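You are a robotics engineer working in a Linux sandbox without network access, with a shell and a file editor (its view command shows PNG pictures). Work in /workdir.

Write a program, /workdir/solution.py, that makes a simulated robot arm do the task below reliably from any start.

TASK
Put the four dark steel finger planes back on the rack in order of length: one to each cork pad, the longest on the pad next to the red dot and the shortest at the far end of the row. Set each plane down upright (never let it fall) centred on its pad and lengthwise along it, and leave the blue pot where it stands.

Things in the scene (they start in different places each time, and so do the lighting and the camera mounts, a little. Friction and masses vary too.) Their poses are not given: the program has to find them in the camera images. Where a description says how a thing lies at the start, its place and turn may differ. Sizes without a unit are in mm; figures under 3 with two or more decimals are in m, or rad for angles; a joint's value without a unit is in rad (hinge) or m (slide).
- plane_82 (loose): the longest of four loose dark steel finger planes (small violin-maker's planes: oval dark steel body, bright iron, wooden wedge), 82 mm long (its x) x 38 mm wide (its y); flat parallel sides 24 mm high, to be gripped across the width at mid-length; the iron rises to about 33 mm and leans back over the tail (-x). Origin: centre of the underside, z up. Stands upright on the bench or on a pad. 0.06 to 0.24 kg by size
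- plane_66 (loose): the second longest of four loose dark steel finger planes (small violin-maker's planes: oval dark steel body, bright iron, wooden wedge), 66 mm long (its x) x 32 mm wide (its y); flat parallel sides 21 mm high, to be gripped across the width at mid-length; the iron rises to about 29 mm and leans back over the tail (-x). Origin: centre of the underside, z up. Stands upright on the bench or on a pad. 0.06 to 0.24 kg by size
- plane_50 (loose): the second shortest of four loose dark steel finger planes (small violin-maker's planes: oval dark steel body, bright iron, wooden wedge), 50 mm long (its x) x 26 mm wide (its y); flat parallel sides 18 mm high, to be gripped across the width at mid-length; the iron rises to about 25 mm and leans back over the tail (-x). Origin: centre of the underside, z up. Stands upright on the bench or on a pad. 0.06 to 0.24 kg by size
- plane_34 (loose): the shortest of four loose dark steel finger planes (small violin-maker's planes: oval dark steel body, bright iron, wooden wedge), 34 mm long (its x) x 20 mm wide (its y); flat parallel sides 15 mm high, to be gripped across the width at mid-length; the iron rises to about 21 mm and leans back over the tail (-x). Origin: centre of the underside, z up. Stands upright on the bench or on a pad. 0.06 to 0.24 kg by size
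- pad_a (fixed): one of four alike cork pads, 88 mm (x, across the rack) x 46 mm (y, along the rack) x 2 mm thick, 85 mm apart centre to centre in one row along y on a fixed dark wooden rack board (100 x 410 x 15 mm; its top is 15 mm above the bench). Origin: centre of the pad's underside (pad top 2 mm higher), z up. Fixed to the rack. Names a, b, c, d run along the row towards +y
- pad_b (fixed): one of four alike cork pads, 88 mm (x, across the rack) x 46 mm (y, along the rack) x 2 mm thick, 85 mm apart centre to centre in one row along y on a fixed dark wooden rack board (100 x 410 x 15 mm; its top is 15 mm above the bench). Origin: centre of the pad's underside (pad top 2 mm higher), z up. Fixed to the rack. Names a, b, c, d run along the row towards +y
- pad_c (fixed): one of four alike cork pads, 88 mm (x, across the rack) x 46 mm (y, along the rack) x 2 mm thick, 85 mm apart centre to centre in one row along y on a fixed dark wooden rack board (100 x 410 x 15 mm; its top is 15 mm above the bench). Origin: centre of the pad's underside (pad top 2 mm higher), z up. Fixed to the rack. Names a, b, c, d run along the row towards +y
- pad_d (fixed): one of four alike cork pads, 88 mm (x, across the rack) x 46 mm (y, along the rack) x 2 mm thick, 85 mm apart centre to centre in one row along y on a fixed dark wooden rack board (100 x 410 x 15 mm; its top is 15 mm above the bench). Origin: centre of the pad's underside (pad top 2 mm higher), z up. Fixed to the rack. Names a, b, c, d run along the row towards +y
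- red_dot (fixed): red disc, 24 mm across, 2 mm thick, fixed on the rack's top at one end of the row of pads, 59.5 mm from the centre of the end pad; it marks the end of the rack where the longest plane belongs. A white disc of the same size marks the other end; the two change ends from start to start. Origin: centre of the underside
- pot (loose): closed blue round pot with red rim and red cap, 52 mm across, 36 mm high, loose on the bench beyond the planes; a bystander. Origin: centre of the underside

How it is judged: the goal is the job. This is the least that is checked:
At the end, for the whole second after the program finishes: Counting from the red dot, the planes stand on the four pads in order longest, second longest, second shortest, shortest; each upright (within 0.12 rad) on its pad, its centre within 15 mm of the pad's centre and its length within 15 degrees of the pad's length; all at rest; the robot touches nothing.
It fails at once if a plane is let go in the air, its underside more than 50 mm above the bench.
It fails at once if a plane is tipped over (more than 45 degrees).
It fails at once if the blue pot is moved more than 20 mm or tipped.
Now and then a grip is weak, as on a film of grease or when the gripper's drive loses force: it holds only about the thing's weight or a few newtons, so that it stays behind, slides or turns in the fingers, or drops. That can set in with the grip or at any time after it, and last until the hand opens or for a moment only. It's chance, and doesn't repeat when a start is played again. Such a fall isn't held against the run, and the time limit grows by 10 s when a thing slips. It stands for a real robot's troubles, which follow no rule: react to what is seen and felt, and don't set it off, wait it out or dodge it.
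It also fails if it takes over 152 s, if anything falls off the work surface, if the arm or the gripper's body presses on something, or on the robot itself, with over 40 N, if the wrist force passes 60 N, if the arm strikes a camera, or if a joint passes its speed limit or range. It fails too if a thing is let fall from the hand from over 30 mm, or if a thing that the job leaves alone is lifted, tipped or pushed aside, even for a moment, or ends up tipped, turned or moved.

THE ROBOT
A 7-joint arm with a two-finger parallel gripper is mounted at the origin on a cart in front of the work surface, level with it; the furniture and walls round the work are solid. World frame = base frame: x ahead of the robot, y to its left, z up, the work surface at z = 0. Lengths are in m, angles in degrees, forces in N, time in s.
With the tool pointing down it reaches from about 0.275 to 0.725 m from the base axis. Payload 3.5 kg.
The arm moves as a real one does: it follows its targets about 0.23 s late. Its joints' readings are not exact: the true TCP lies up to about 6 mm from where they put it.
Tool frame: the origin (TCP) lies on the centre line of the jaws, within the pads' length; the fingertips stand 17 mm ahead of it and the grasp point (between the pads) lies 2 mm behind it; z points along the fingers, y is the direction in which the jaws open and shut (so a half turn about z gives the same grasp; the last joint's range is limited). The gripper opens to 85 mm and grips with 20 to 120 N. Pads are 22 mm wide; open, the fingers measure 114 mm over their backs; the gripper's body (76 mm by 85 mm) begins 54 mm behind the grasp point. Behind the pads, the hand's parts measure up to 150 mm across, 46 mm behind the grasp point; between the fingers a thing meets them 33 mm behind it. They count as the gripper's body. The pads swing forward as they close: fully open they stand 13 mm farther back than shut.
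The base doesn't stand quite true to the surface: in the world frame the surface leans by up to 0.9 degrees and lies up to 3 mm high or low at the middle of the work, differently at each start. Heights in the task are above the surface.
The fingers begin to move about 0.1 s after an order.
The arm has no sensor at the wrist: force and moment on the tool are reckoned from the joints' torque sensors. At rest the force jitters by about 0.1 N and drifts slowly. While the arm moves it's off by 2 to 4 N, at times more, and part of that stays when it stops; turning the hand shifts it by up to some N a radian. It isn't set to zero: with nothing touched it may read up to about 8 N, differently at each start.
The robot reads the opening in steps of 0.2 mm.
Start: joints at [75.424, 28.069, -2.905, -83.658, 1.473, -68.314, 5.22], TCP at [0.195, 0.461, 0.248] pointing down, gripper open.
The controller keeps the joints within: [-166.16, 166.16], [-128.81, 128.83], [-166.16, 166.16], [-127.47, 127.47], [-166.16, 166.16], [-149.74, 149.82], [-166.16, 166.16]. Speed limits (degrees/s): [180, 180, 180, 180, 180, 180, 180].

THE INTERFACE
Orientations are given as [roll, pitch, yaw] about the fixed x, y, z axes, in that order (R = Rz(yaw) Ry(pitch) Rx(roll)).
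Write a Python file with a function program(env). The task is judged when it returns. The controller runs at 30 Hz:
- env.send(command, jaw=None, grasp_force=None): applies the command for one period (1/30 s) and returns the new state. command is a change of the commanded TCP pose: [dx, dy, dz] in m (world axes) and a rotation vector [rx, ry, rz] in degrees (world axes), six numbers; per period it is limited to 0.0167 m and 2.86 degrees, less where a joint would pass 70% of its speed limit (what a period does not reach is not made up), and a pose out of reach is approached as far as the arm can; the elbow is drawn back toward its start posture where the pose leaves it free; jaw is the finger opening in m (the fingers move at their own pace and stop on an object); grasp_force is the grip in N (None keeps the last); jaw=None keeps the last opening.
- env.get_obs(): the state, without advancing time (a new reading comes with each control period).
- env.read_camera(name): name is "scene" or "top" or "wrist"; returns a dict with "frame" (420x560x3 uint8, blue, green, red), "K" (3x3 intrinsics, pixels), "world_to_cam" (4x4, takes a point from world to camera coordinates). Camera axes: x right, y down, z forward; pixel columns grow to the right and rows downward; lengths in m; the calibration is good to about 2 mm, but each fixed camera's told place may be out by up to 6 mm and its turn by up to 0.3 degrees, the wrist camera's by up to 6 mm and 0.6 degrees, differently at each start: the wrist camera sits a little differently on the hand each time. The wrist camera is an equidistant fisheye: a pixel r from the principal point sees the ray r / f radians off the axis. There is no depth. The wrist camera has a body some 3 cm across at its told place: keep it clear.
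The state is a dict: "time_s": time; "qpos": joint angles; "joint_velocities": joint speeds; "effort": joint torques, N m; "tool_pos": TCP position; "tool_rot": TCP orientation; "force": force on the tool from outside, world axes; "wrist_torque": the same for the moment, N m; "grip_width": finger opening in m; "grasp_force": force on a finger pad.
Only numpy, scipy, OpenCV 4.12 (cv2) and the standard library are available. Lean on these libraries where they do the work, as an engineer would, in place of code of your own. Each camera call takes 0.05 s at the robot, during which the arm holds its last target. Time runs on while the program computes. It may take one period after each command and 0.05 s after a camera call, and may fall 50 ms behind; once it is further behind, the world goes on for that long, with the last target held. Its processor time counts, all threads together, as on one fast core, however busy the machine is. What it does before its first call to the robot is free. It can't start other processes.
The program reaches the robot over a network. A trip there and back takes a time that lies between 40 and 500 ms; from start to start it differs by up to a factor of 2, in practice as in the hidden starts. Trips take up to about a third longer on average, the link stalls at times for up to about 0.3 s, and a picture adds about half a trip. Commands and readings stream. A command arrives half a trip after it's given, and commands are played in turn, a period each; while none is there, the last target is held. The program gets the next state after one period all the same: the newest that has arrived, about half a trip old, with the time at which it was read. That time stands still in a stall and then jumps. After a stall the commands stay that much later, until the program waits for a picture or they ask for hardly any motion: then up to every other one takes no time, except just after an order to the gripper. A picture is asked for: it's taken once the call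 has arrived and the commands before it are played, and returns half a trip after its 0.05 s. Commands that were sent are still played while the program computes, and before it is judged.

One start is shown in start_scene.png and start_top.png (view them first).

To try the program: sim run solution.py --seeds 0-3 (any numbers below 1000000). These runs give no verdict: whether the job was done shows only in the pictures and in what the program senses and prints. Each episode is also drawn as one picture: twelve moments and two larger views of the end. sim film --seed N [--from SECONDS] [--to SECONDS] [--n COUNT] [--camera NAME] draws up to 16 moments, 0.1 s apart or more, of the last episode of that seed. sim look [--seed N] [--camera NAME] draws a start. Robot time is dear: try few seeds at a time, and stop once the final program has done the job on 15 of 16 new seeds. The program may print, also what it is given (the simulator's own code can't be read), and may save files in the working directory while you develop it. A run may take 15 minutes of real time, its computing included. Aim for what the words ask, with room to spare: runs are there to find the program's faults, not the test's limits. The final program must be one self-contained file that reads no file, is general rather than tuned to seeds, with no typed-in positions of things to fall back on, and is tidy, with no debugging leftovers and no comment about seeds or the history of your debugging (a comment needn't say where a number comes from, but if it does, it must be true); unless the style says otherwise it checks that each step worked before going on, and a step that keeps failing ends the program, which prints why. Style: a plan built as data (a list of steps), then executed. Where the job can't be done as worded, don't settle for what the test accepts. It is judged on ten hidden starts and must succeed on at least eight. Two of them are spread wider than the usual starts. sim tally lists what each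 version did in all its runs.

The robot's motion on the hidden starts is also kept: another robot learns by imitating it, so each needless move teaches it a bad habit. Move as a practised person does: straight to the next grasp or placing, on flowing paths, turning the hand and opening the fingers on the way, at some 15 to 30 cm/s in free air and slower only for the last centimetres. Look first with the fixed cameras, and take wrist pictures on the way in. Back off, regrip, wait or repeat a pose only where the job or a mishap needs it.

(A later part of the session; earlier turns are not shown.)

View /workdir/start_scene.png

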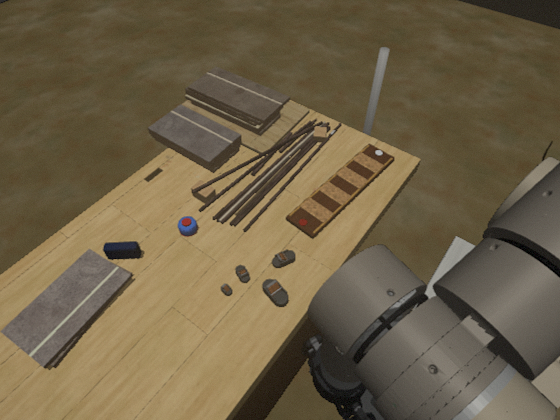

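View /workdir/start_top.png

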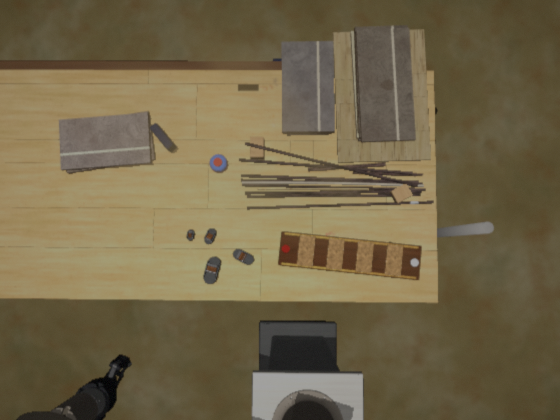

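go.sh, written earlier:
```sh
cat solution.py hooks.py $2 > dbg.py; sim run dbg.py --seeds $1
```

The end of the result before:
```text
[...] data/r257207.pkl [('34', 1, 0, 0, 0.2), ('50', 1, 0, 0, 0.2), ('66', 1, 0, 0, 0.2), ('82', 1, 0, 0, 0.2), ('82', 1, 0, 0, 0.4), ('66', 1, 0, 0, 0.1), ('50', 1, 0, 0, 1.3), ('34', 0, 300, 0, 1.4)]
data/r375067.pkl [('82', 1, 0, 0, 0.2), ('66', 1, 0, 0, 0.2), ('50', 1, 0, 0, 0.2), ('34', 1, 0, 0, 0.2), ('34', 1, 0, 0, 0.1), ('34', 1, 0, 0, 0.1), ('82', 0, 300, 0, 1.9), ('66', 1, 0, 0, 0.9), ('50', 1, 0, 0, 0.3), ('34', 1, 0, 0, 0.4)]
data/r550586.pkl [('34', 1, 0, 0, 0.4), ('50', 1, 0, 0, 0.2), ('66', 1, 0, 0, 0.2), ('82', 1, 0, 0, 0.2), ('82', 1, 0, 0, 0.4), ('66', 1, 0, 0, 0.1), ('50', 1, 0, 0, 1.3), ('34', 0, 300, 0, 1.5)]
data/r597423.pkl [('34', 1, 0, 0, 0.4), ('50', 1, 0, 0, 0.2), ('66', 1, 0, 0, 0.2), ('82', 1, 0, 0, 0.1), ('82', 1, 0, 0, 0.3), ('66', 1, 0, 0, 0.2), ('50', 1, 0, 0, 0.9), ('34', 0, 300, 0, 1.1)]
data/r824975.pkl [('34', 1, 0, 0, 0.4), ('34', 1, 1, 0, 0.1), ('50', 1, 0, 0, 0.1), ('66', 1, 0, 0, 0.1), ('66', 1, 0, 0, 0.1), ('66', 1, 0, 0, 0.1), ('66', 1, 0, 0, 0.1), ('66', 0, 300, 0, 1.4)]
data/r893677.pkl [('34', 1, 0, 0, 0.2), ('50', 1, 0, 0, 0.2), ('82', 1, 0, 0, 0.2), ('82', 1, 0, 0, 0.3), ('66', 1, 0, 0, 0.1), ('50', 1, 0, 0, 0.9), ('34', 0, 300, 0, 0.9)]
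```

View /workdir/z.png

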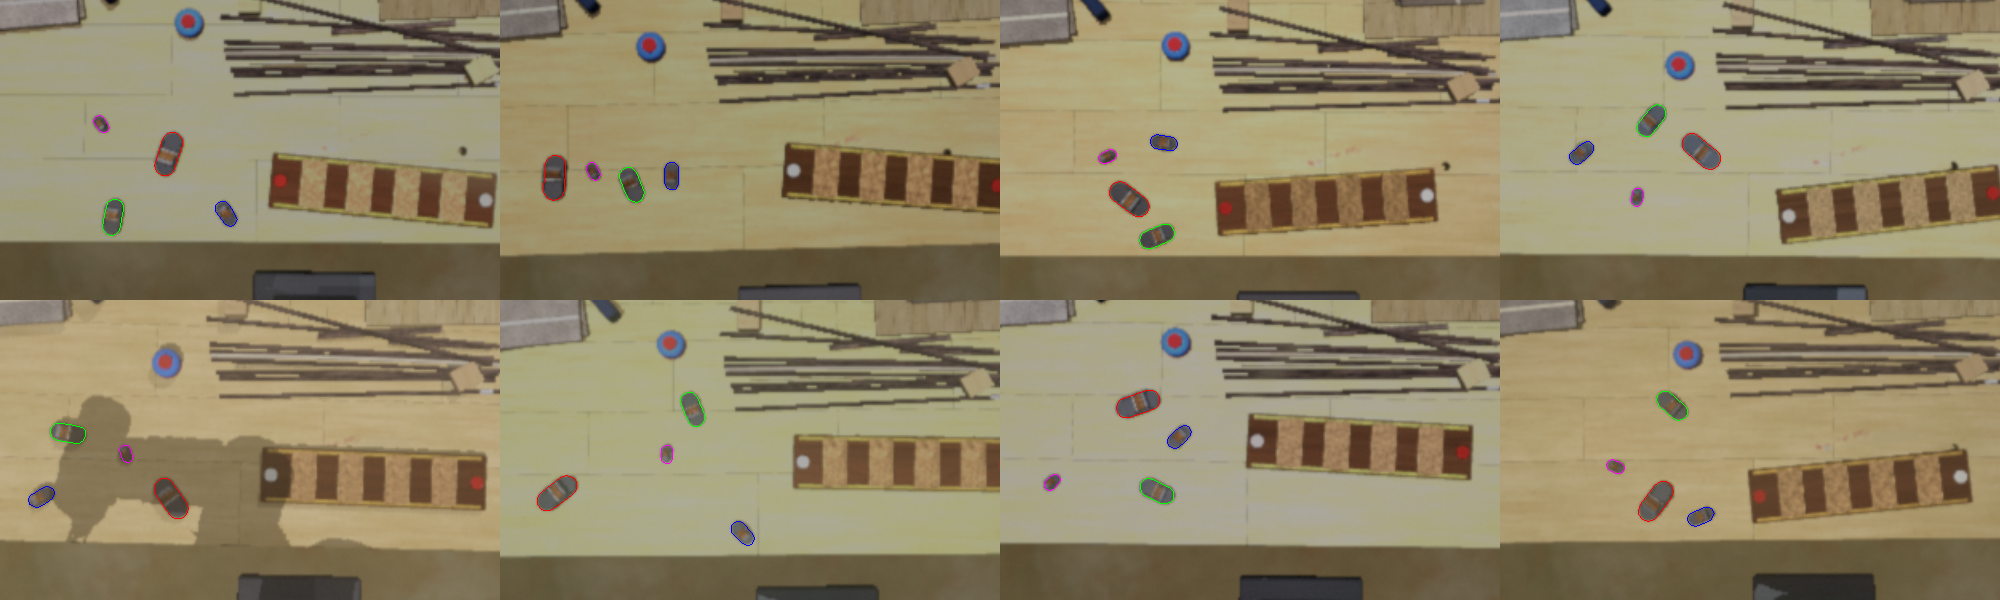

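```bash
cd /workdir; cat > inj.py <<'E'

DONE=set();ST=dict(n=0,job=None,plane=None,order=[])
_carry=Job.carry;_app=Job.approach;_grip=Job.grip;_gp=Job.grasp_pose;_step=Arm.step
def idx(p):
    if p not in ST['order']: ST['order'].append(p)
    return ST['order'].index(p)
def carry(j,p):
    ST.update(job=j,plane=p)
    try: _carry(j,p)
    finally: ST['plane']=None
def step(a,pose):
    p,j=ST['plane'],ST['job']
    if p and p not in DONE and idx(p) in DROP and j.scene.rack_distance(a.pose()[None,:3])[0]<DROP[idx(p)] and a.pose()[2]>.05:
        DONE.add(p);ST['n']=5;print('INJECT drop',p.name)
    jaw=a.jaw
    if ST['n']>0: ST['n']-=1;a.jaw=a.opening+.002 if ST['n']==4 else ST['w'];ST['w']=a.jaw
    _step(a,pose);a.jaw=jaw
def gp(j,p,y=None):
    g=_gp(j,p,y)
    if y is not None and idx(p) in TILT and p not in DONE: ST['g']=g.copy();g=g+TILT[idx(p)]
    return g
def grip(j,p):
    _grip(j,p)
    if idx(p) in TILT and p not in DONE:
        DONE.add(p);print('INJECT true held',_f(j.held));j.held[[0,2,4]]=0,-.022,0
        j.arm.follow(np.linspace(j.arm.target,j.arm.target+up(.015),12));t=j.arm.target.copy();t[4]=0;j.arm.follow(np.linspace(j.arm.target,t+up(.01),12));
Job.carry=carry;Arm.step=step;Job.grasp_pose=gp;Job.grip=grip
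E
(echo "DROP={0:.12,2:.04};TILT={1:np.array([.003,0,.004,0,.3,0]),3:np.array([0,0,.004,0,-.3,0])}"; cat inj.py) > i1.py; sh go.sh 201,90 i1.py
```

```text
seed 201: ran (21.53 s, 8.1 s of it while the program computed)
  peaks (forces smoothed over 0.04 s; joint_speed as a share of its limit): {'wrist_N': 24.1, 'joint_speed': 0.2}
  printed:
    start 0.3 trip 0.06 mount [-1.4  0.9 -0.5] read [192.6 457.5 242.3]
       fit plane_34 [419.7 335.1   3.    0.    0.    1.8] 0.95 0.68 1.2
       fit plane_50 [508.1 470.2   4.2   0.    0.  226.2] 0.7 0.61 1.5
       fit plane_50 [508.1 470.2   4.2   0.    0.  226.2] 0.7 0.61 1.5
    3.2 grip plane_34 19.1 held [ -0.3   0.  -22.6   0.    0.1   0. ] err [ 0.2  0.1  1.4 -0. ] dFz 20.2
    INJECT drop plane_34
    4.8 s, carry plane_34: it slipped from the fingers
       fit plane_82 [589.3 383.7  -3.1   0.    0.  307.2] 1.0 0.65 1.9
       fit plane_34 [404.7 318.7   3.7   0.    0.  202.2] 0.21 0.15 3.9
       fit plane_34 [435.6 118.2  23.    0.    0.  284.3] 0.37 0.27 2.2
       fit plane_34 [406.  169.1  -0.2   0.    0.  285.8] 0.44 0.26 2.0
       fit plane_34 [434.7  91.6 -11.4   0.    0.  198. ] 0.5 0.3 2.1
       fit plane_34 [436.7  90.8  -4.5   2.   -6.6 365.3] 0.59 0.34 1.4
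       fit plane_34 [406.1 169.1   0.4   0.    0.  286.5] 0.41 0.24 2.1
       fit plane_34 [499.4 119.    3.2   0.    0.   89.2] 0.5 0.38 1.0
       fit plane_34 [409.   69.9   1.2   0.    0.  306.8] 0.16 0.09 2.1
       fit plane_34 [371.7 209.1   1.4   0.    0.   16.2] 0.0 0.0 0.0
       fit plane_34 [492.4  96.3   1.    0.    0.    1.3] 0.32 0.26 1.7
       fit plane_34 [492.3  94.5   2.3   8.3  -5.5 180.3] 0.4 0.36 2.0
       fit plane_34 [517.6 199.3   1.2   0.    0.  292.4] 0.21 0.11 3.2
       fit plane_34 [305.8 139.9   2.8   0.    0.  154.7] 0.88 0.72 2.0
       fit plane_34 [442.   21.   19.3   0.    0.  180.5] 0.35 0.25 1.7
       fit plane_34 [437.8  14.4   1.8   0.    0.   -0.6] 0.36 0.29 1.9
       fit plane_34 [482.3 286.4   1.2   0.    0.  179.6] 0.11 0.1 2.1
       fit plane_34 [518.8 156.6   0.2   0.    0.   15.6] 0.17 0.14 1.9
       fit plane_34 [349.5  68.7   0.8   0.    0.   90. ] 0.0 0.0 0.0
       fit plane_34 [350.2 208.4   1.6   0.    0.  150. ] 0.0 0.0 0.0
       fit plane_34 [346.6  39.4   0.2   0.    0.  238.5] 0.76 0.58 1.6
       fit plane_34 [366.6 226.3   1.6   0.    0.  120. ] 0.0 0.0 0.0
       fit plane_34 [529.2  -9.1  -2.    0.    0.   94.1] 0.33 0.29 1.4
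       fit plane_34 [529.   -8.3  -3.7   0.4 -10.1  93.7] 0.33 0.29 1.4
       fit plane_34 [501.  252.4  -0.3   0.    0.   89.5] 0.54 0.41 2.1
       fit plane_34 [521.7  57.8  -2.2   0.    0.  123.9] 0.25 0.15 2.1
       fit plane_34 [527.6 186.8   1.5   0.    0.  161.2] 0.19 0.15 2.1
       fit plane_34 [344.   34.3   0.4   0.    0.   29.4] 0.92 0.81 1.7
       fit plane_34 [356.  287.6   0.2   0.    0.  287.7] 0.39 0.31 0.6
       fit plane_34 [529.2  -9.   -1.7   0.    0.   94. ] 0.33 0.29 1.9
       fit plane_34 [529.   -8.1  -3.4   0.4 -10.2  93.7] 0.32 0.29 1.4
       fit plane_34 [562.3 293.1   0.4   0.    0.  105. ] 0.0 0.0 4.0
       fit plane_82 [588.9 382.3  -1.9   0.    0.  306.8] 0.94 0.69 1.9
       fit plane_50 [511.5 470.    0.8   0.    0.  227.6] 0.67 0.51 1.8
       fit plane_34 [405.8 328.3   2.9   0.    0.   24.3] 0.23 0.16 3.5
       fit plane_34 [437.2 118.6  23.9   0.    0.   88.8] 0.46 0.37 1.7
       fit plane_34 [344.  138.4   0.4   0.    0.  185.5] 0.89 0.62 1.7
       fit plane_34 [437.4  91.5  -7.    0.    0.  194.1] 0.63 0.35 1.4
       fit plane_34 [437.4  89.9  -8.5   9.9   5.3 190.1] 0.7 0.47 1.3
       fit plane_34 [409.9 173.6   4.2   0.    0.  278.7] 0.35 0.26 2.0
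       fit plane_34 [499.4 118.4   4.    0.    0.   89.4] 0.49 0.36 1.1
       fit plane_34 [350.5  74.4   2.    0.    0.  269.3] 0.23 0.19 2.4
       fit plane_34 [342.7 237.2   1.9   0.    0.  107.7] 0.0 0.0 0.0
       fit plane_34 [527.7  70.4  17.6   0.    0.   89.9] 0.28 0.26 1.1
       fit plane_34 [527.9  52.6   1.1   0.    0.  271.6] 0.32 0.29 0.8
       fit plane_34 [527.9  54.3   3.3  -0.4   5.1 271.1] 0.33 0.3 0.8
       fit plane_34 [523.7 200.3   1.6   0.    0.  289.3] 0.3 0.28 2.5
       fit plane_34 [344.6 136.5   1.3   0.    0.  182.2] 0.77 0.56 1.1
       fit plane_34 [418.   59.7  15.7   0.    0.  272. ] 0.25 0.19 1.8
       fit plane_34 [413.8  56.9   0.6   0.    0.  272.7] 0.28 0.23 1.7
       fit plane_34 [481.2 294.4   0.6   0.    0.  -10.8] 0.11 0.07 2.2
       fit plane_34 [520.  167.7  -0.4   0.    0.   27.9] 0.21 0.17 2.5
       fit plane_34 [345.   82.1   1.1   0.    0.   37.8] 0.15 0.1 2.6
       fit plane_34 [342.2 232.6   1.5   0.    0.    0. ] 0.0 0.0 0.0
       fit plane_34 [345.6  37.9   3.8   0.    0.  209.3] 0.39 0.3 1.8
       fit plane_34 [345.6 240.4   1.6   0.    0.  135. ] 0.0 0.0 0.0
       fit plane_34 [529.5  -9.1  -1.3   0.    0.   94.2] 0.33 0.31 1.3
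       fit plane_34 [529.3  -9.   -1.8   0.6  -2.9  94. ] 0.34 0.32 1.3
       fit plane_34 [500.9 263.5  -2.    0.    0.  270. ] 0.59 0.44 1.9
       fit plane_34 [521.9  58.4  -1.2   0.    0.  124.6] 0.27 0.18 1.8
       fit plane_34 [530.4 195.1   0.6   0.    0.  153.5] 0.18 0.15 2.7
       fit plane_34 [343.8  41.4   2.5   0.    0.  177.1] 0.34 0.25 2.1
       fit plane_34 [298.7 241.5   2.    0.    0.  135. ] 0.0 0.0 0.0
       fit plane_34 [528.5  36.2   1.1   0.    0.   91.5] 0.35 0.3 0.9
       fit plane_34 [528.5  37.6   2.2   1.    1.  272.4] 0.35 0.29 1.0
       fit plane_34 [562.2 296.6  -0.1   0.    0.  105. ] 0.0 0.0 4.3
       fit plane_50 [507.  476.2   1.2   0.    0.  406.9] 0.38 0.27 2.0
       fit plane_34 [395.6 335.2   2.4   0.    0.   90.5] 0.24 0.15 2.2
       fit plane_34 [395.1 335.2   2.1   0.    0.  275.6] 0.29 0.15 2.3
       fit plane_34 [325.6 307.7   2.5   0.    0.  170.8] 0.0 0.0 0.0
       fit plane_34 [441.1 274.2   1.5   0.    0.  182.6] 0.21 0.16 2.1
       fit plane_34 [404.6 385.9   3.2   0.    0.  224. ] 0.24 0.19 2.0
       fit plane_34 [458.1 303.6   2.8   0.    0.  277.3] 0.27 0.19 2.4
       fit plane_34 [342.8 267.2   1.6   0.    0.  178.4] 0.36 0.26 2.0
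       fit plane_34 [322.6 414.6   2.8   0.    0.   77.2] 0.0 0.0 0.0
       fit plane_34 [457.9 303.5   2.    0.    0.  277.5] 0.25 0.17 2.3
       fit plane_34 [480.2 423.1   2.6   0.    0.  277.1] 0.16 0.09 2.3
       fit plane_34 [330.  307.8   2.2   0.    0.  165. ] 0.0 0.0 0.0
       fit plane_34 [397.2 227.7   2.2   0.    0.   50.8] 0.14 0.12 2.4
       fit plane_34 [419.3 480.4   2.5   0.    0.  124.4] 0.26 0.17 1.9
       fit plane_34 [523.7 349.7   1.1   0.    0.  237.7] 0.28 0.21 3.4
       fit plane_34 [327.9 263.3   2.7   0.    0.  219. ] 0.3 0.2 2.6
       fit plane_34 [323.  413.4   2.8   0.    0.    0. ] 0.0 0.0 0.0
       fit plane_34 [349.7 235.7   3.6   0.    0.   88.5] 0.19 0.17 2.4
       fit plane_34 [325.9 420.4   2.8   0.    0.  150. ] 0.0 0.0 0.0
       fit plane_34 [513.6 207.1  -0.6   0.    0.   21.7] 0.06 0.04 4.1
       fit plane_34 [494.  466.9  -3.6   0.    0.  170.6] 0.34 0.23 1.7
       fit plane_34 [495.4 468.   -2.3  16.4 -13.  332.6] 0.41 0.33 1.5
       fit plane_34 [519.5 232.4   1.5   0.    0.  268.5] 0.32 0.28 4.3
       fit plane_34 [505.5 367.5   1.6   0.    0.   11. ] 0.18 0.14 2.2
       fit plane_34 [283.6 178.7   1.6   0.    0.   60. ] 0.0 0.0 0.0
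       fit plane_34 [299.7 450.5   3.1   0.    0.  135. ] 0.0 0.0 0.0
       fit plane_34 [519.2 208.3   0.1   0.    0.   87.6] 0.33 0.3 4.0
       fit plane_34 [508.5 475.3   8.2   0.    0.   15.1] 0.28 0.19 2.7
       fit plane_50 [507.1 478.5  -3.9   0.    0.  229.8] 0.39 0.26 2.0
       fit plane_50 [397.4 322.5   2.1   0.    0.  129.7] 0.23 0.15 2.0
       fit plane_50 [317.5 305.6   2.6   0.    0.   -0.6] 0.0 0.0 0.0
       fit plane_50 [439.4 271.2   1.1   0.    0.  179.2] 0.21 0.18 2.0
       fit plane_50 [401.7 387.7   2.3   0.    0.   43.9] 0.21 0.2 2.5
       fit plane_50 [462.6 297.    0.5   0.    0.  101.1] 0.25 0.12 2.3
       fit plane_50 [335.7 260.2   1.1   0.    0.  205.6] 0.31 0.17 1.7
       fit plane_50 [320.4 422.4   2.8   0.    0.  135. ] 0.0 0.0 0.0
       fit plane_50 [462.4 297.2   0.6   0.    0.  100.4] 0.23 0.13 2.3
       fit plane_50 [489.5 411.5   4.3   0.    0.  310.2] 0.33 0.19 2.2
       fit plane_50 [318.9 300.9   2.2   0.    0.    0. ] 0.0 0.0 3.1
       fit plane_50 [404.4 231.4   0.8   0.    0.  228.3] 0.09 0.07 2.2
       fit plane_50 [436.2 470.8   3.2   0.    0.  334.7] 0.17 0.11 2.1
       fit plane_50 [523.  313.    4.3   0.    0.   91.5] 0.25 0.2 1.7
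       fit plane_50 [338.6 260.1   7.4   0.    0.  210.1] 0.32 0.2 2.0
       fit plane_50 [315.2 417.1   2.8   0.    0.    0. ] 0.0 0.0 0.0
       fit plane_50 [346.4 176.2   4.7   0.    0.  269.1] 0.33 0.29 2.0
       fit plane_50 [315.6 426.3   3.5   0.    0.  111.3] 0.0 0.0 0.0
       fit plane_50 [522.1 234.3   2.3   0.    0.   90.1] 0.23 0.2 0.4
       fit plane_50 [507.  476.5   0.4   0.    0.   46.8] 0.34 0.24 2.0
       fit plane_50 [523.5 294.4   2.3   0.    0.   89.3] 0.32 0.24 0.6
       fit plane_50 [500.1 410.1   0.8   0.    0.  276.2] 0.09 0.07 7.0
       fit plane_50 [291.8 187.2   1.6   0.    0.   45. ] 0.0 0.0 0.0
       fit plane_50 [318.  422.8   2.9   0.    0.  118. ] 0.0 0.0 0.0
       fit plane_50 [521.9 198.6   1.4   0.    0.   88.2] 0.34 0.26 0.7
       fit plane_50 [507.1 476.7   0.2   0.    0.  226.6] 0.34 0.25 2.1
       fit plane_34 [419.6 335.1   1.6   0.    0.    0. ] 0.0 0.0 0.0
       fit plane_34 [502.6 -94.7  23.4   0.    0.    2. ] 0.33 0.26 2.1
       fit plane_34 [500.5 -92.9   3.7   0.    0.    2.4] 0.32 0.25 2.2
       fit plane_34 [449.5 -95.4  17.7   0.    0.    5.4] 0.28 0.18 1.7
       fit plane_34 [441.  -93.5  -0.9   0.    0.  183.1] 0.28 0.24 1.7
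       fit plane_34 [ 449.5 -155.6   21.9    0.     0.    23.8] 0.36 0.31 1.6
       fit plane_34 [ 455.9 -155.     1.3    0.     0.    18.9] 0.32 0.25 1.6
       fit plane_34 [504.6 -74.7  16.    0.    0.  138.3] 0.24 0.13 2.5
       fit plane_34 [500.9 -69.1   0.1   0.    0.  330.7] 0.26 0.15 2.6
       fit plane_34 [508.5 -87.8  20.6   0.    0.  270.2] 0.32 0.25 2.4
       fit plane_34 [506.9 -86.3   4.9   0.    0.  270.7] 0.3 0.2 2.5
       fit plane_34 [ 451.2 -156.     0.1    0.     0.   206.7] 0.3 0.27 1.9
       fit plane_34 [ 454.1 -154.8   19.     0.     0.   198.5] 0.34 0.3 1.7
       fit plane_34 [410.6 -52.    2.5   0.    0.   90.9] 0.34 0.26 1.8
       fit plane_34 [ 535.8 -144.    -0.2    0.     0.    91.9] 0.21 0.18 2.2
       fit plane_34 [531.7 -24.7   4.    0.    0.   65. ] 0.38 0.22 1.9
       fit plane_34 [531.3 -24.    5.3  -2.3  -6.6 244.9] 0.36 0.28 2.3
       fit plane_34 [ 345.7 -101.3    0.8    0.     0.   340.5] 0.11 0.07 2.2
       fit plane_34 [ 449.4 -237.7   14.7    0.     0.   179.4] 0.38 0.27 1.6
       fit plane_34 [ 447.5 -239.7    8.1    0.     0.   179.9] 0.39 0.29 1.5
       fit plane_34 [450.2 -11.7  18.3   0.    0.  181.9] 0.32 0.24 1.9
       fit plane_34 [441.8  -5.3   0.    0.    0.    1.9] 0.33 0.25 1.9
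       fit plane_34 [ 587.3 -129.4   -1.2    0.     0.    78.2] 0.06 0.05 2.9
       fit plane_34 [ 337.9 -195.8   -0.2    0.     0.    90. ] 0.0 0.0 0.0
       fit plane_34 [353.3 -70.4   2.6   0.    0.   88.8] 0.24 0.21 2.4
       fit plane_34 [ 451.5 -239.3   22.4    0.     0.   215.5] 0.22 0.13 1.7
       fit plane_34 [ 447.2 -240.1    8.2    0.     0.   189.5] 0.32 0.16 1.6
       fit plane_34 [408.4  36.9   1.7   0.    0.   88.5] 0.18 0.15 1.6
       fit plane_34 [ 537.  -220.8    2.     0.     0.   270.7] 0.37 0.25 1.5
       fit plane_34 [ 536.2 -220.7    4.     4.6   -2.9  449.4] 0.36 0.32 1.6
       fit plane_34 [531.8 -24.5   4.1   0.    0.   64.8] 0.38 0.22 1.9
       fit plane_34 [531.2 -24.1   5.   -2.1  -7.4 245.6] 0.33 0.26 2.3
       fit plane_34 [ 582.4 -150.5   -1.2    0.     0.   259. ] 0.11 0.1 2.6
       fit plane_34 [577.6 -15.5  -1.5   0.    0.   80.1] 0.28 0.21 1.9
       fit plane_34 [ 341.5 -241.1   -0.3    0.     0.    75. ] 0.0 0.0 16.2
       fit plane_34 [378.7 -22.1  -0.    0.    0.  135. ] 0.0 0.0 0.0
       fit plane_34 [ 636.  -255.3   -0.1    0.     0.    89.5] 0.4 0.29 1.4
       fit plane_34 [572.9 -23.8   0.2   0.    0.   64. ] 0.19 0.16 2.4
       fit plane_50 [511.5 469.3   1.5   0.    0.    0. ] 0.0 0.0 0.0
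       fit plane_50 [505.3 -81.7  20.1   0.    0.  270. ] 0.43 0.32 2.4
       fit plane_50 [502.6 -78.1  -7.6   0.    0.   89.8] 0.4 0.27 2.4
       fit plane_50 [407.6 -76.2   1.4   0.    0.  269.8] 0.24 0.21 1.7
       fit plane_50 [ 453.7 -166.6   12.7    0.     0.    66.3] 0.27 0.18 2.0
       fit plane_50 [ 453.5 -167.4    2.     0.     0.    74.2] 0.22 0.17 2.0
       fit plane_50 [499.  -81.   11.4   0.    0.   56. ] 0.27 0.18 2.2
       fit plane_50 [503.2 -79.9  -2.    0.    0.   89.2] 0.39 0.27 2.4
       fit plane_50 [504.5 -81.5  10.3   0.    0.  270.3] 0.38 0.24 2.3
       fit plane_50 [503.6 -80.6   1.6   0.    0.  270.5] 0.41 0.25 2.3
       fit plane_50 [ 414.8 -204.2    0.5    0.     0.   290.8] 0.17 0.1 1.9
       fit plane_50 [447.  -80.3   7.    0.    0.  269.8] 0.28 0.18 2.4
       fit plane_50 [442.1 -79.   -6.2   0.    0.  269.4] 0.3 0.17 2.1
       fit plane_50 [ 509.4 -166.6   11.     0.     0.    92.1] 0.38 0.3 1.9
       fit plane_50 [ 507.7 -167.    -7.5    0.     0.    91.7] 0.43 0.32 1.7
       fit plane_50 [532.8 -33.2   2.6   0.    0.   90.3] 0.35 0.27 2.1
       fit plane_50 [533.6 -34.6   3.8   2.    0.9 270.5] 0.38 0.3 2.2
       fit plane_50 [339.  -94.5   0.6   0.    0.  329.6] 0.09 0.06 2.2
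       fit plane_50 [ 503.1 -245.4   20.2    0.     0.   217.3] 0.39 0.27 2.1
       fit plane_50 [ 502.7 -247.2   14.7    0.     0.   219.3] 0.36 0.26 2.1
       fit plane_50 [502.8   0.1  10.8   0.    0.  270. ] 0.4 0.3 2.1
       fit plane_50 [502.1   3.3   3.8   0.    0.  269.5] 0.34 0.25 2.3
       fit plane_50 [ 619.9 -106.4   -2.6    0.     0.    91.9] 0.19 0.18 3.0
       fit plane_50 [ 334.  -195.8   -0.2    0.     0.    90. ] 0.0 0.0 0.0
       fit plane_50 [349.6 -74.1   1.5   0.    0.  269.4] 0.23 0.19 2.4
       fit plane_50 [ 411.3 -264.     1.4    0.     0.    91.4] 0.28 0.26 1.0
       fit plane_50 [441.3   3.9  -3.5   0.    0.   91.1] 0.32 0.24 3.0
       fit plane_50 [447.1   4.   12.5   0.    0.   92.2] 0.32 0.23 3.2
       fit plane_50 [ 540.5 -212.6    5.6    0.     0.   270.7] 0.33 0.23 1.2
       fit plane_50 [ 539.  -213.4    7.8    5.7    2.7  450.4] 0.39 0.32 0.8
       fit plane_50 [535.7   8.5  -2.4   0.    0.  269.9] 0.29 0.23 1.4
       fit plane_50 [ 621.4 -187.2   -1.7    0.     0.    91.7] 0.24 0.2 1.7
       fit plane_50 [575.9 -29.3   0.1   0.    0.  244.9] 0.21 0.16 2.0
       fit plane_50 [ 341.5 -229.1   -0.3    0.     0.    90. ] 0.0 0.0 9.5
       fit plane_50 [357.6  -1.1   0.2   0.    0.  120. ] 0.0 0.0 0.0
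       fit plane_50 [ 619.4 -256.9    0.9    0.     0.   240.9] 0.16 0.09 2.8
       fit plane_50 [580.  -10.3  -1.    0.    0.  101.9] 0.2 0.14 2.0
    Stopped: plane_34 is not to be found standing upright.
    data/r257207.pkl
seed 90: ran (53.78 s, 1.39 s of it while the program computed)
  peaks (forces smoothed over 0.04 s; joint_speed as a share of its limit): {'wrist_N': 26.18, 'joint_speed': 0.57}
  printed:
    start 0.3 trip 0.07 mount [-2.1 -0.5  0. ] read [192.8 458.2 246.1]
       fit plane_82 [ 443.8  264.9   -0.5    0.     0.  -143. ] 1.0 0.83 2.0
       fit plane_50 [439.3 504.5  -3.1   0.    0.  303.1] 1.0 0.82 1.9
       fit plane_34 [ 521.9  349.5    3.     0.     0.  -159.5] 1.0 0.74 1.5
    3.5 grip plane_82 37.5 held [  -0.3    0.   -21.4    0.    -0.1 -180. ] err [ 0.4 -0.   1.6 -0. ] dFz 11.1
    INJECT drop plane_82
    4.7 s, carry plane_82: it slipped from the fingers
       fit plane_34 [ 522.9  350.5   -1.2    0.     0.  -157.5] 0.95 0.66 2.0
       fit plane_82 [472.5 233.5   4.5   0.    0.  203.7] 0.23 0.14 2.3
       fit plane_82 [460.2 140.4   0.8   0.    0.  210.5] 1.0 0.71 1.8
    6.9 recovered [460.1 140.4   0.6   0.    0.  210.5]
       fit plane_66 [557.6 456.2   1.8   0.    0.  261.2] 1.0 0.74 2.0
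    10.2 s, grip plane_66: the fingers closed to 2 mm
       fit plane_50 [438.8 501.7  -2.1   0.    0.  300.8] 1.0 0.81 1.8
       fit plane_34 [ 520.6  348.2   -4.3    0.     0.  -160.7] 1.0 0.82 2.0
       fit plane_66 [545.4 457.8   1.4   0.    0.  263.5] 1.0 0.71 1.9
    12.0 recovered [545.3 457.7   0.9   0.    0.  263.5]
       fit plane_66 [545.3 457.7   1.4   0.    0.  263.7] 1.0 0.69 1.9
    14.0 grip plane_66 30.2 held [ -0.6   0.  -36.1   0.    8.5 180. ] err [0.  0.  0.  1.8] dFz 9.0
    INJECT true held [ -0.6   0.  -36.1   0.    8.5 180. ]
       rack [ 485.1 -108.1    2.4    0.3    1.4  178.9] 0.99 1.9
       held [ -1.3  -0.1 -36.5   0.   11.6 178.1] 0.87 0.65 2.1
    18.5 touch-pred 1.4 steps 14
    19.0 released [  2.7   0.8  -1.4 178.8] peak dFz 21.5
       fit plane_50 [439.1 500.9  -3.6   0.    0.  303.1] 1.0 0.77 1.5
    23.4 grip plane_50 25.7 held [ -2.8   0.  -18.8   0.    7.7   0. ] err [ 0.6  0.  -1.9  1.9] dFz 11.9
    INJECT drop plane_50
    26.1 s, carry plane_50: it slipped from the fingers
       fit plane_82 [459.8 139.5  -0.2   0.    0.  210.7] 1.0 0.87 2.0
       fit plane_66 [ 488.6 -147.5   17.9    0.     0.   175.9] 0.97 0.7 1.7
       fit plane_34 [ 522.9  351.3   -2.3    0.     0.  -157. ] 0.93 0.71 2.0
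       fit plane_50 [439.4 499.9  -1.4   0.    0.    0. ] 0.0 0.0 0.0
       fit plane_50 [474.9  83.1   3.6   0.    0.  170.5] 0.49 0.33 2.1
       fit plane_50 [475.3  83.8   4.6  -0.3   7.2 346.8] 0.37 0.3 2.1
       fit plane_50 [473.5  82.7  -7.6   0.    0.  172. ] 0.5 0.42 2.1
       fit plane_50 [435.8 125.6   0.3   0.    0.  150. ] 0.0 0.0 2.3
       fit plane_50 [484.8  24.9  17.2   0.    0.   -6.9] 1.0 0.81 2.0
       fit plane_50 [484.7  24.8  16.9   0.    0.   -6.9] 0.99 0.79 2.1
    28.3 recovered [485.1  25.3  18.7   0.    0.   -6.9]
       fit plane_82 [459.8 139.8   0.5   0.    0.  210.7] 1.0 0.86 1.7
    30.4 grip plane_82 38.0 held [ -3.1   0.  -18.8   0.   -7.6 180. ] err [ 0.5  0.3 -0.7  1.9] dFz 24.9
       rack [ 484.7 -109.2    2.8    0.4    1.5  178.8] 1.0 1.9
       held [ -3.5   0.1 -19.3   0.   -6.5 178.2] 0.75 0.53 2.2
    33.5 touch-pred 1.9 steps 11
    34.0 released [  2.4  -0.2   0.2 182. ] peak dFz 8.8
       fit plane_50 [484.4  22.6  19.3   0.    0.   -4.3] 0.98 0.64 1.9
    36.7 grip plane_50 26.1 held [ -3.3   0.  -19.5   0.    7.7   0. ] err [ 0.6  0.2 -1.1  1.9] dFz 10.9
       rack [ 485.3 -107.5    2.3    0.2    1.5  178.9] 0.99 2.0
       held [ -3.7   0.4 -20.5   0.    5.6  -1.5] 0.92 0.61 2.1
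    38.7 touch-pred 0.3 steps 21
    39.2 released [ 3.1  0.1 -0.4  2.5] peak dFz 10.2
       fit plane_34 [ 522.5  348.8    0.1    0.     0.  -157.1] 0.99 0.79 1.8
    42.7 grip plane_34 19.1 held [-11.2   0.  -22.2   0.  -24.5 180. ] err [ 0.9  0.5 -0.2  2. ] dFz 5.3
    INJECT true held [-11.2   0.  -22.2   0.  -24.5 180. ]
       rack [ 485.5 -106.6    1.5    0.1    1.4  178.9] 1.0 1.8
       held [ -5.6  -5.9 -18.8   0.  -21.5 180.2] 0.37 0.32 2.2
    45.2 s, carry plane_34: it has shifted in the fingers
       fit plane_82 [ 486.2 -234.8   17.7    0.     0.   178.8] 0.91 0.65 1.9
       fit plane_66 [ 488.7 -148.1   18.8    0.     0.   175.7] 0.94 0.69 1.7
       fit plane_50 [490.2 -63.3  18.5   0.    0.   -0.4] 0.98 0.77 1.4
       fit plane_34 [482.5  21.3  18.    0.    0.  182.5] 0.89 0.67 1.6
       fit plane_34 [482.4  21.3  17.4   0.    0.  182.8] 0.88 0.66 1.6
    51.1 recovered [482.6  21.3  18.1   0.    0.  182.5]
       rack [ 486.1 -107.3    2.5    0.2    1.8  178.9] 0.99 1.9
       fit plane_82 [ 486.3 -234.6   18.6    0.     0.   179.2] 0.97 0.63 2.0
       fit plane_66 [ 488.4 -148.8   18.5    0.     0.   176.1] 0.99 0.75 2.1
       fit plane_34 [482.   21.2  16.9   0.    0.  182.6] 0.95 0.69 1.8
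    52.3 final [array([3.7, 0.3]), array([4.2, 2.8]), array([4.1, 0.7]), array([5.6, 3.7])]
    Done: the four planes stand on their pads in order.
    data/r375067.pkl
seed 90 drawn, picture: /workdir/pics/film_15_90.png
seed 201 drawn, picture: /workdir/pics/film_15_201.png
2 run
```

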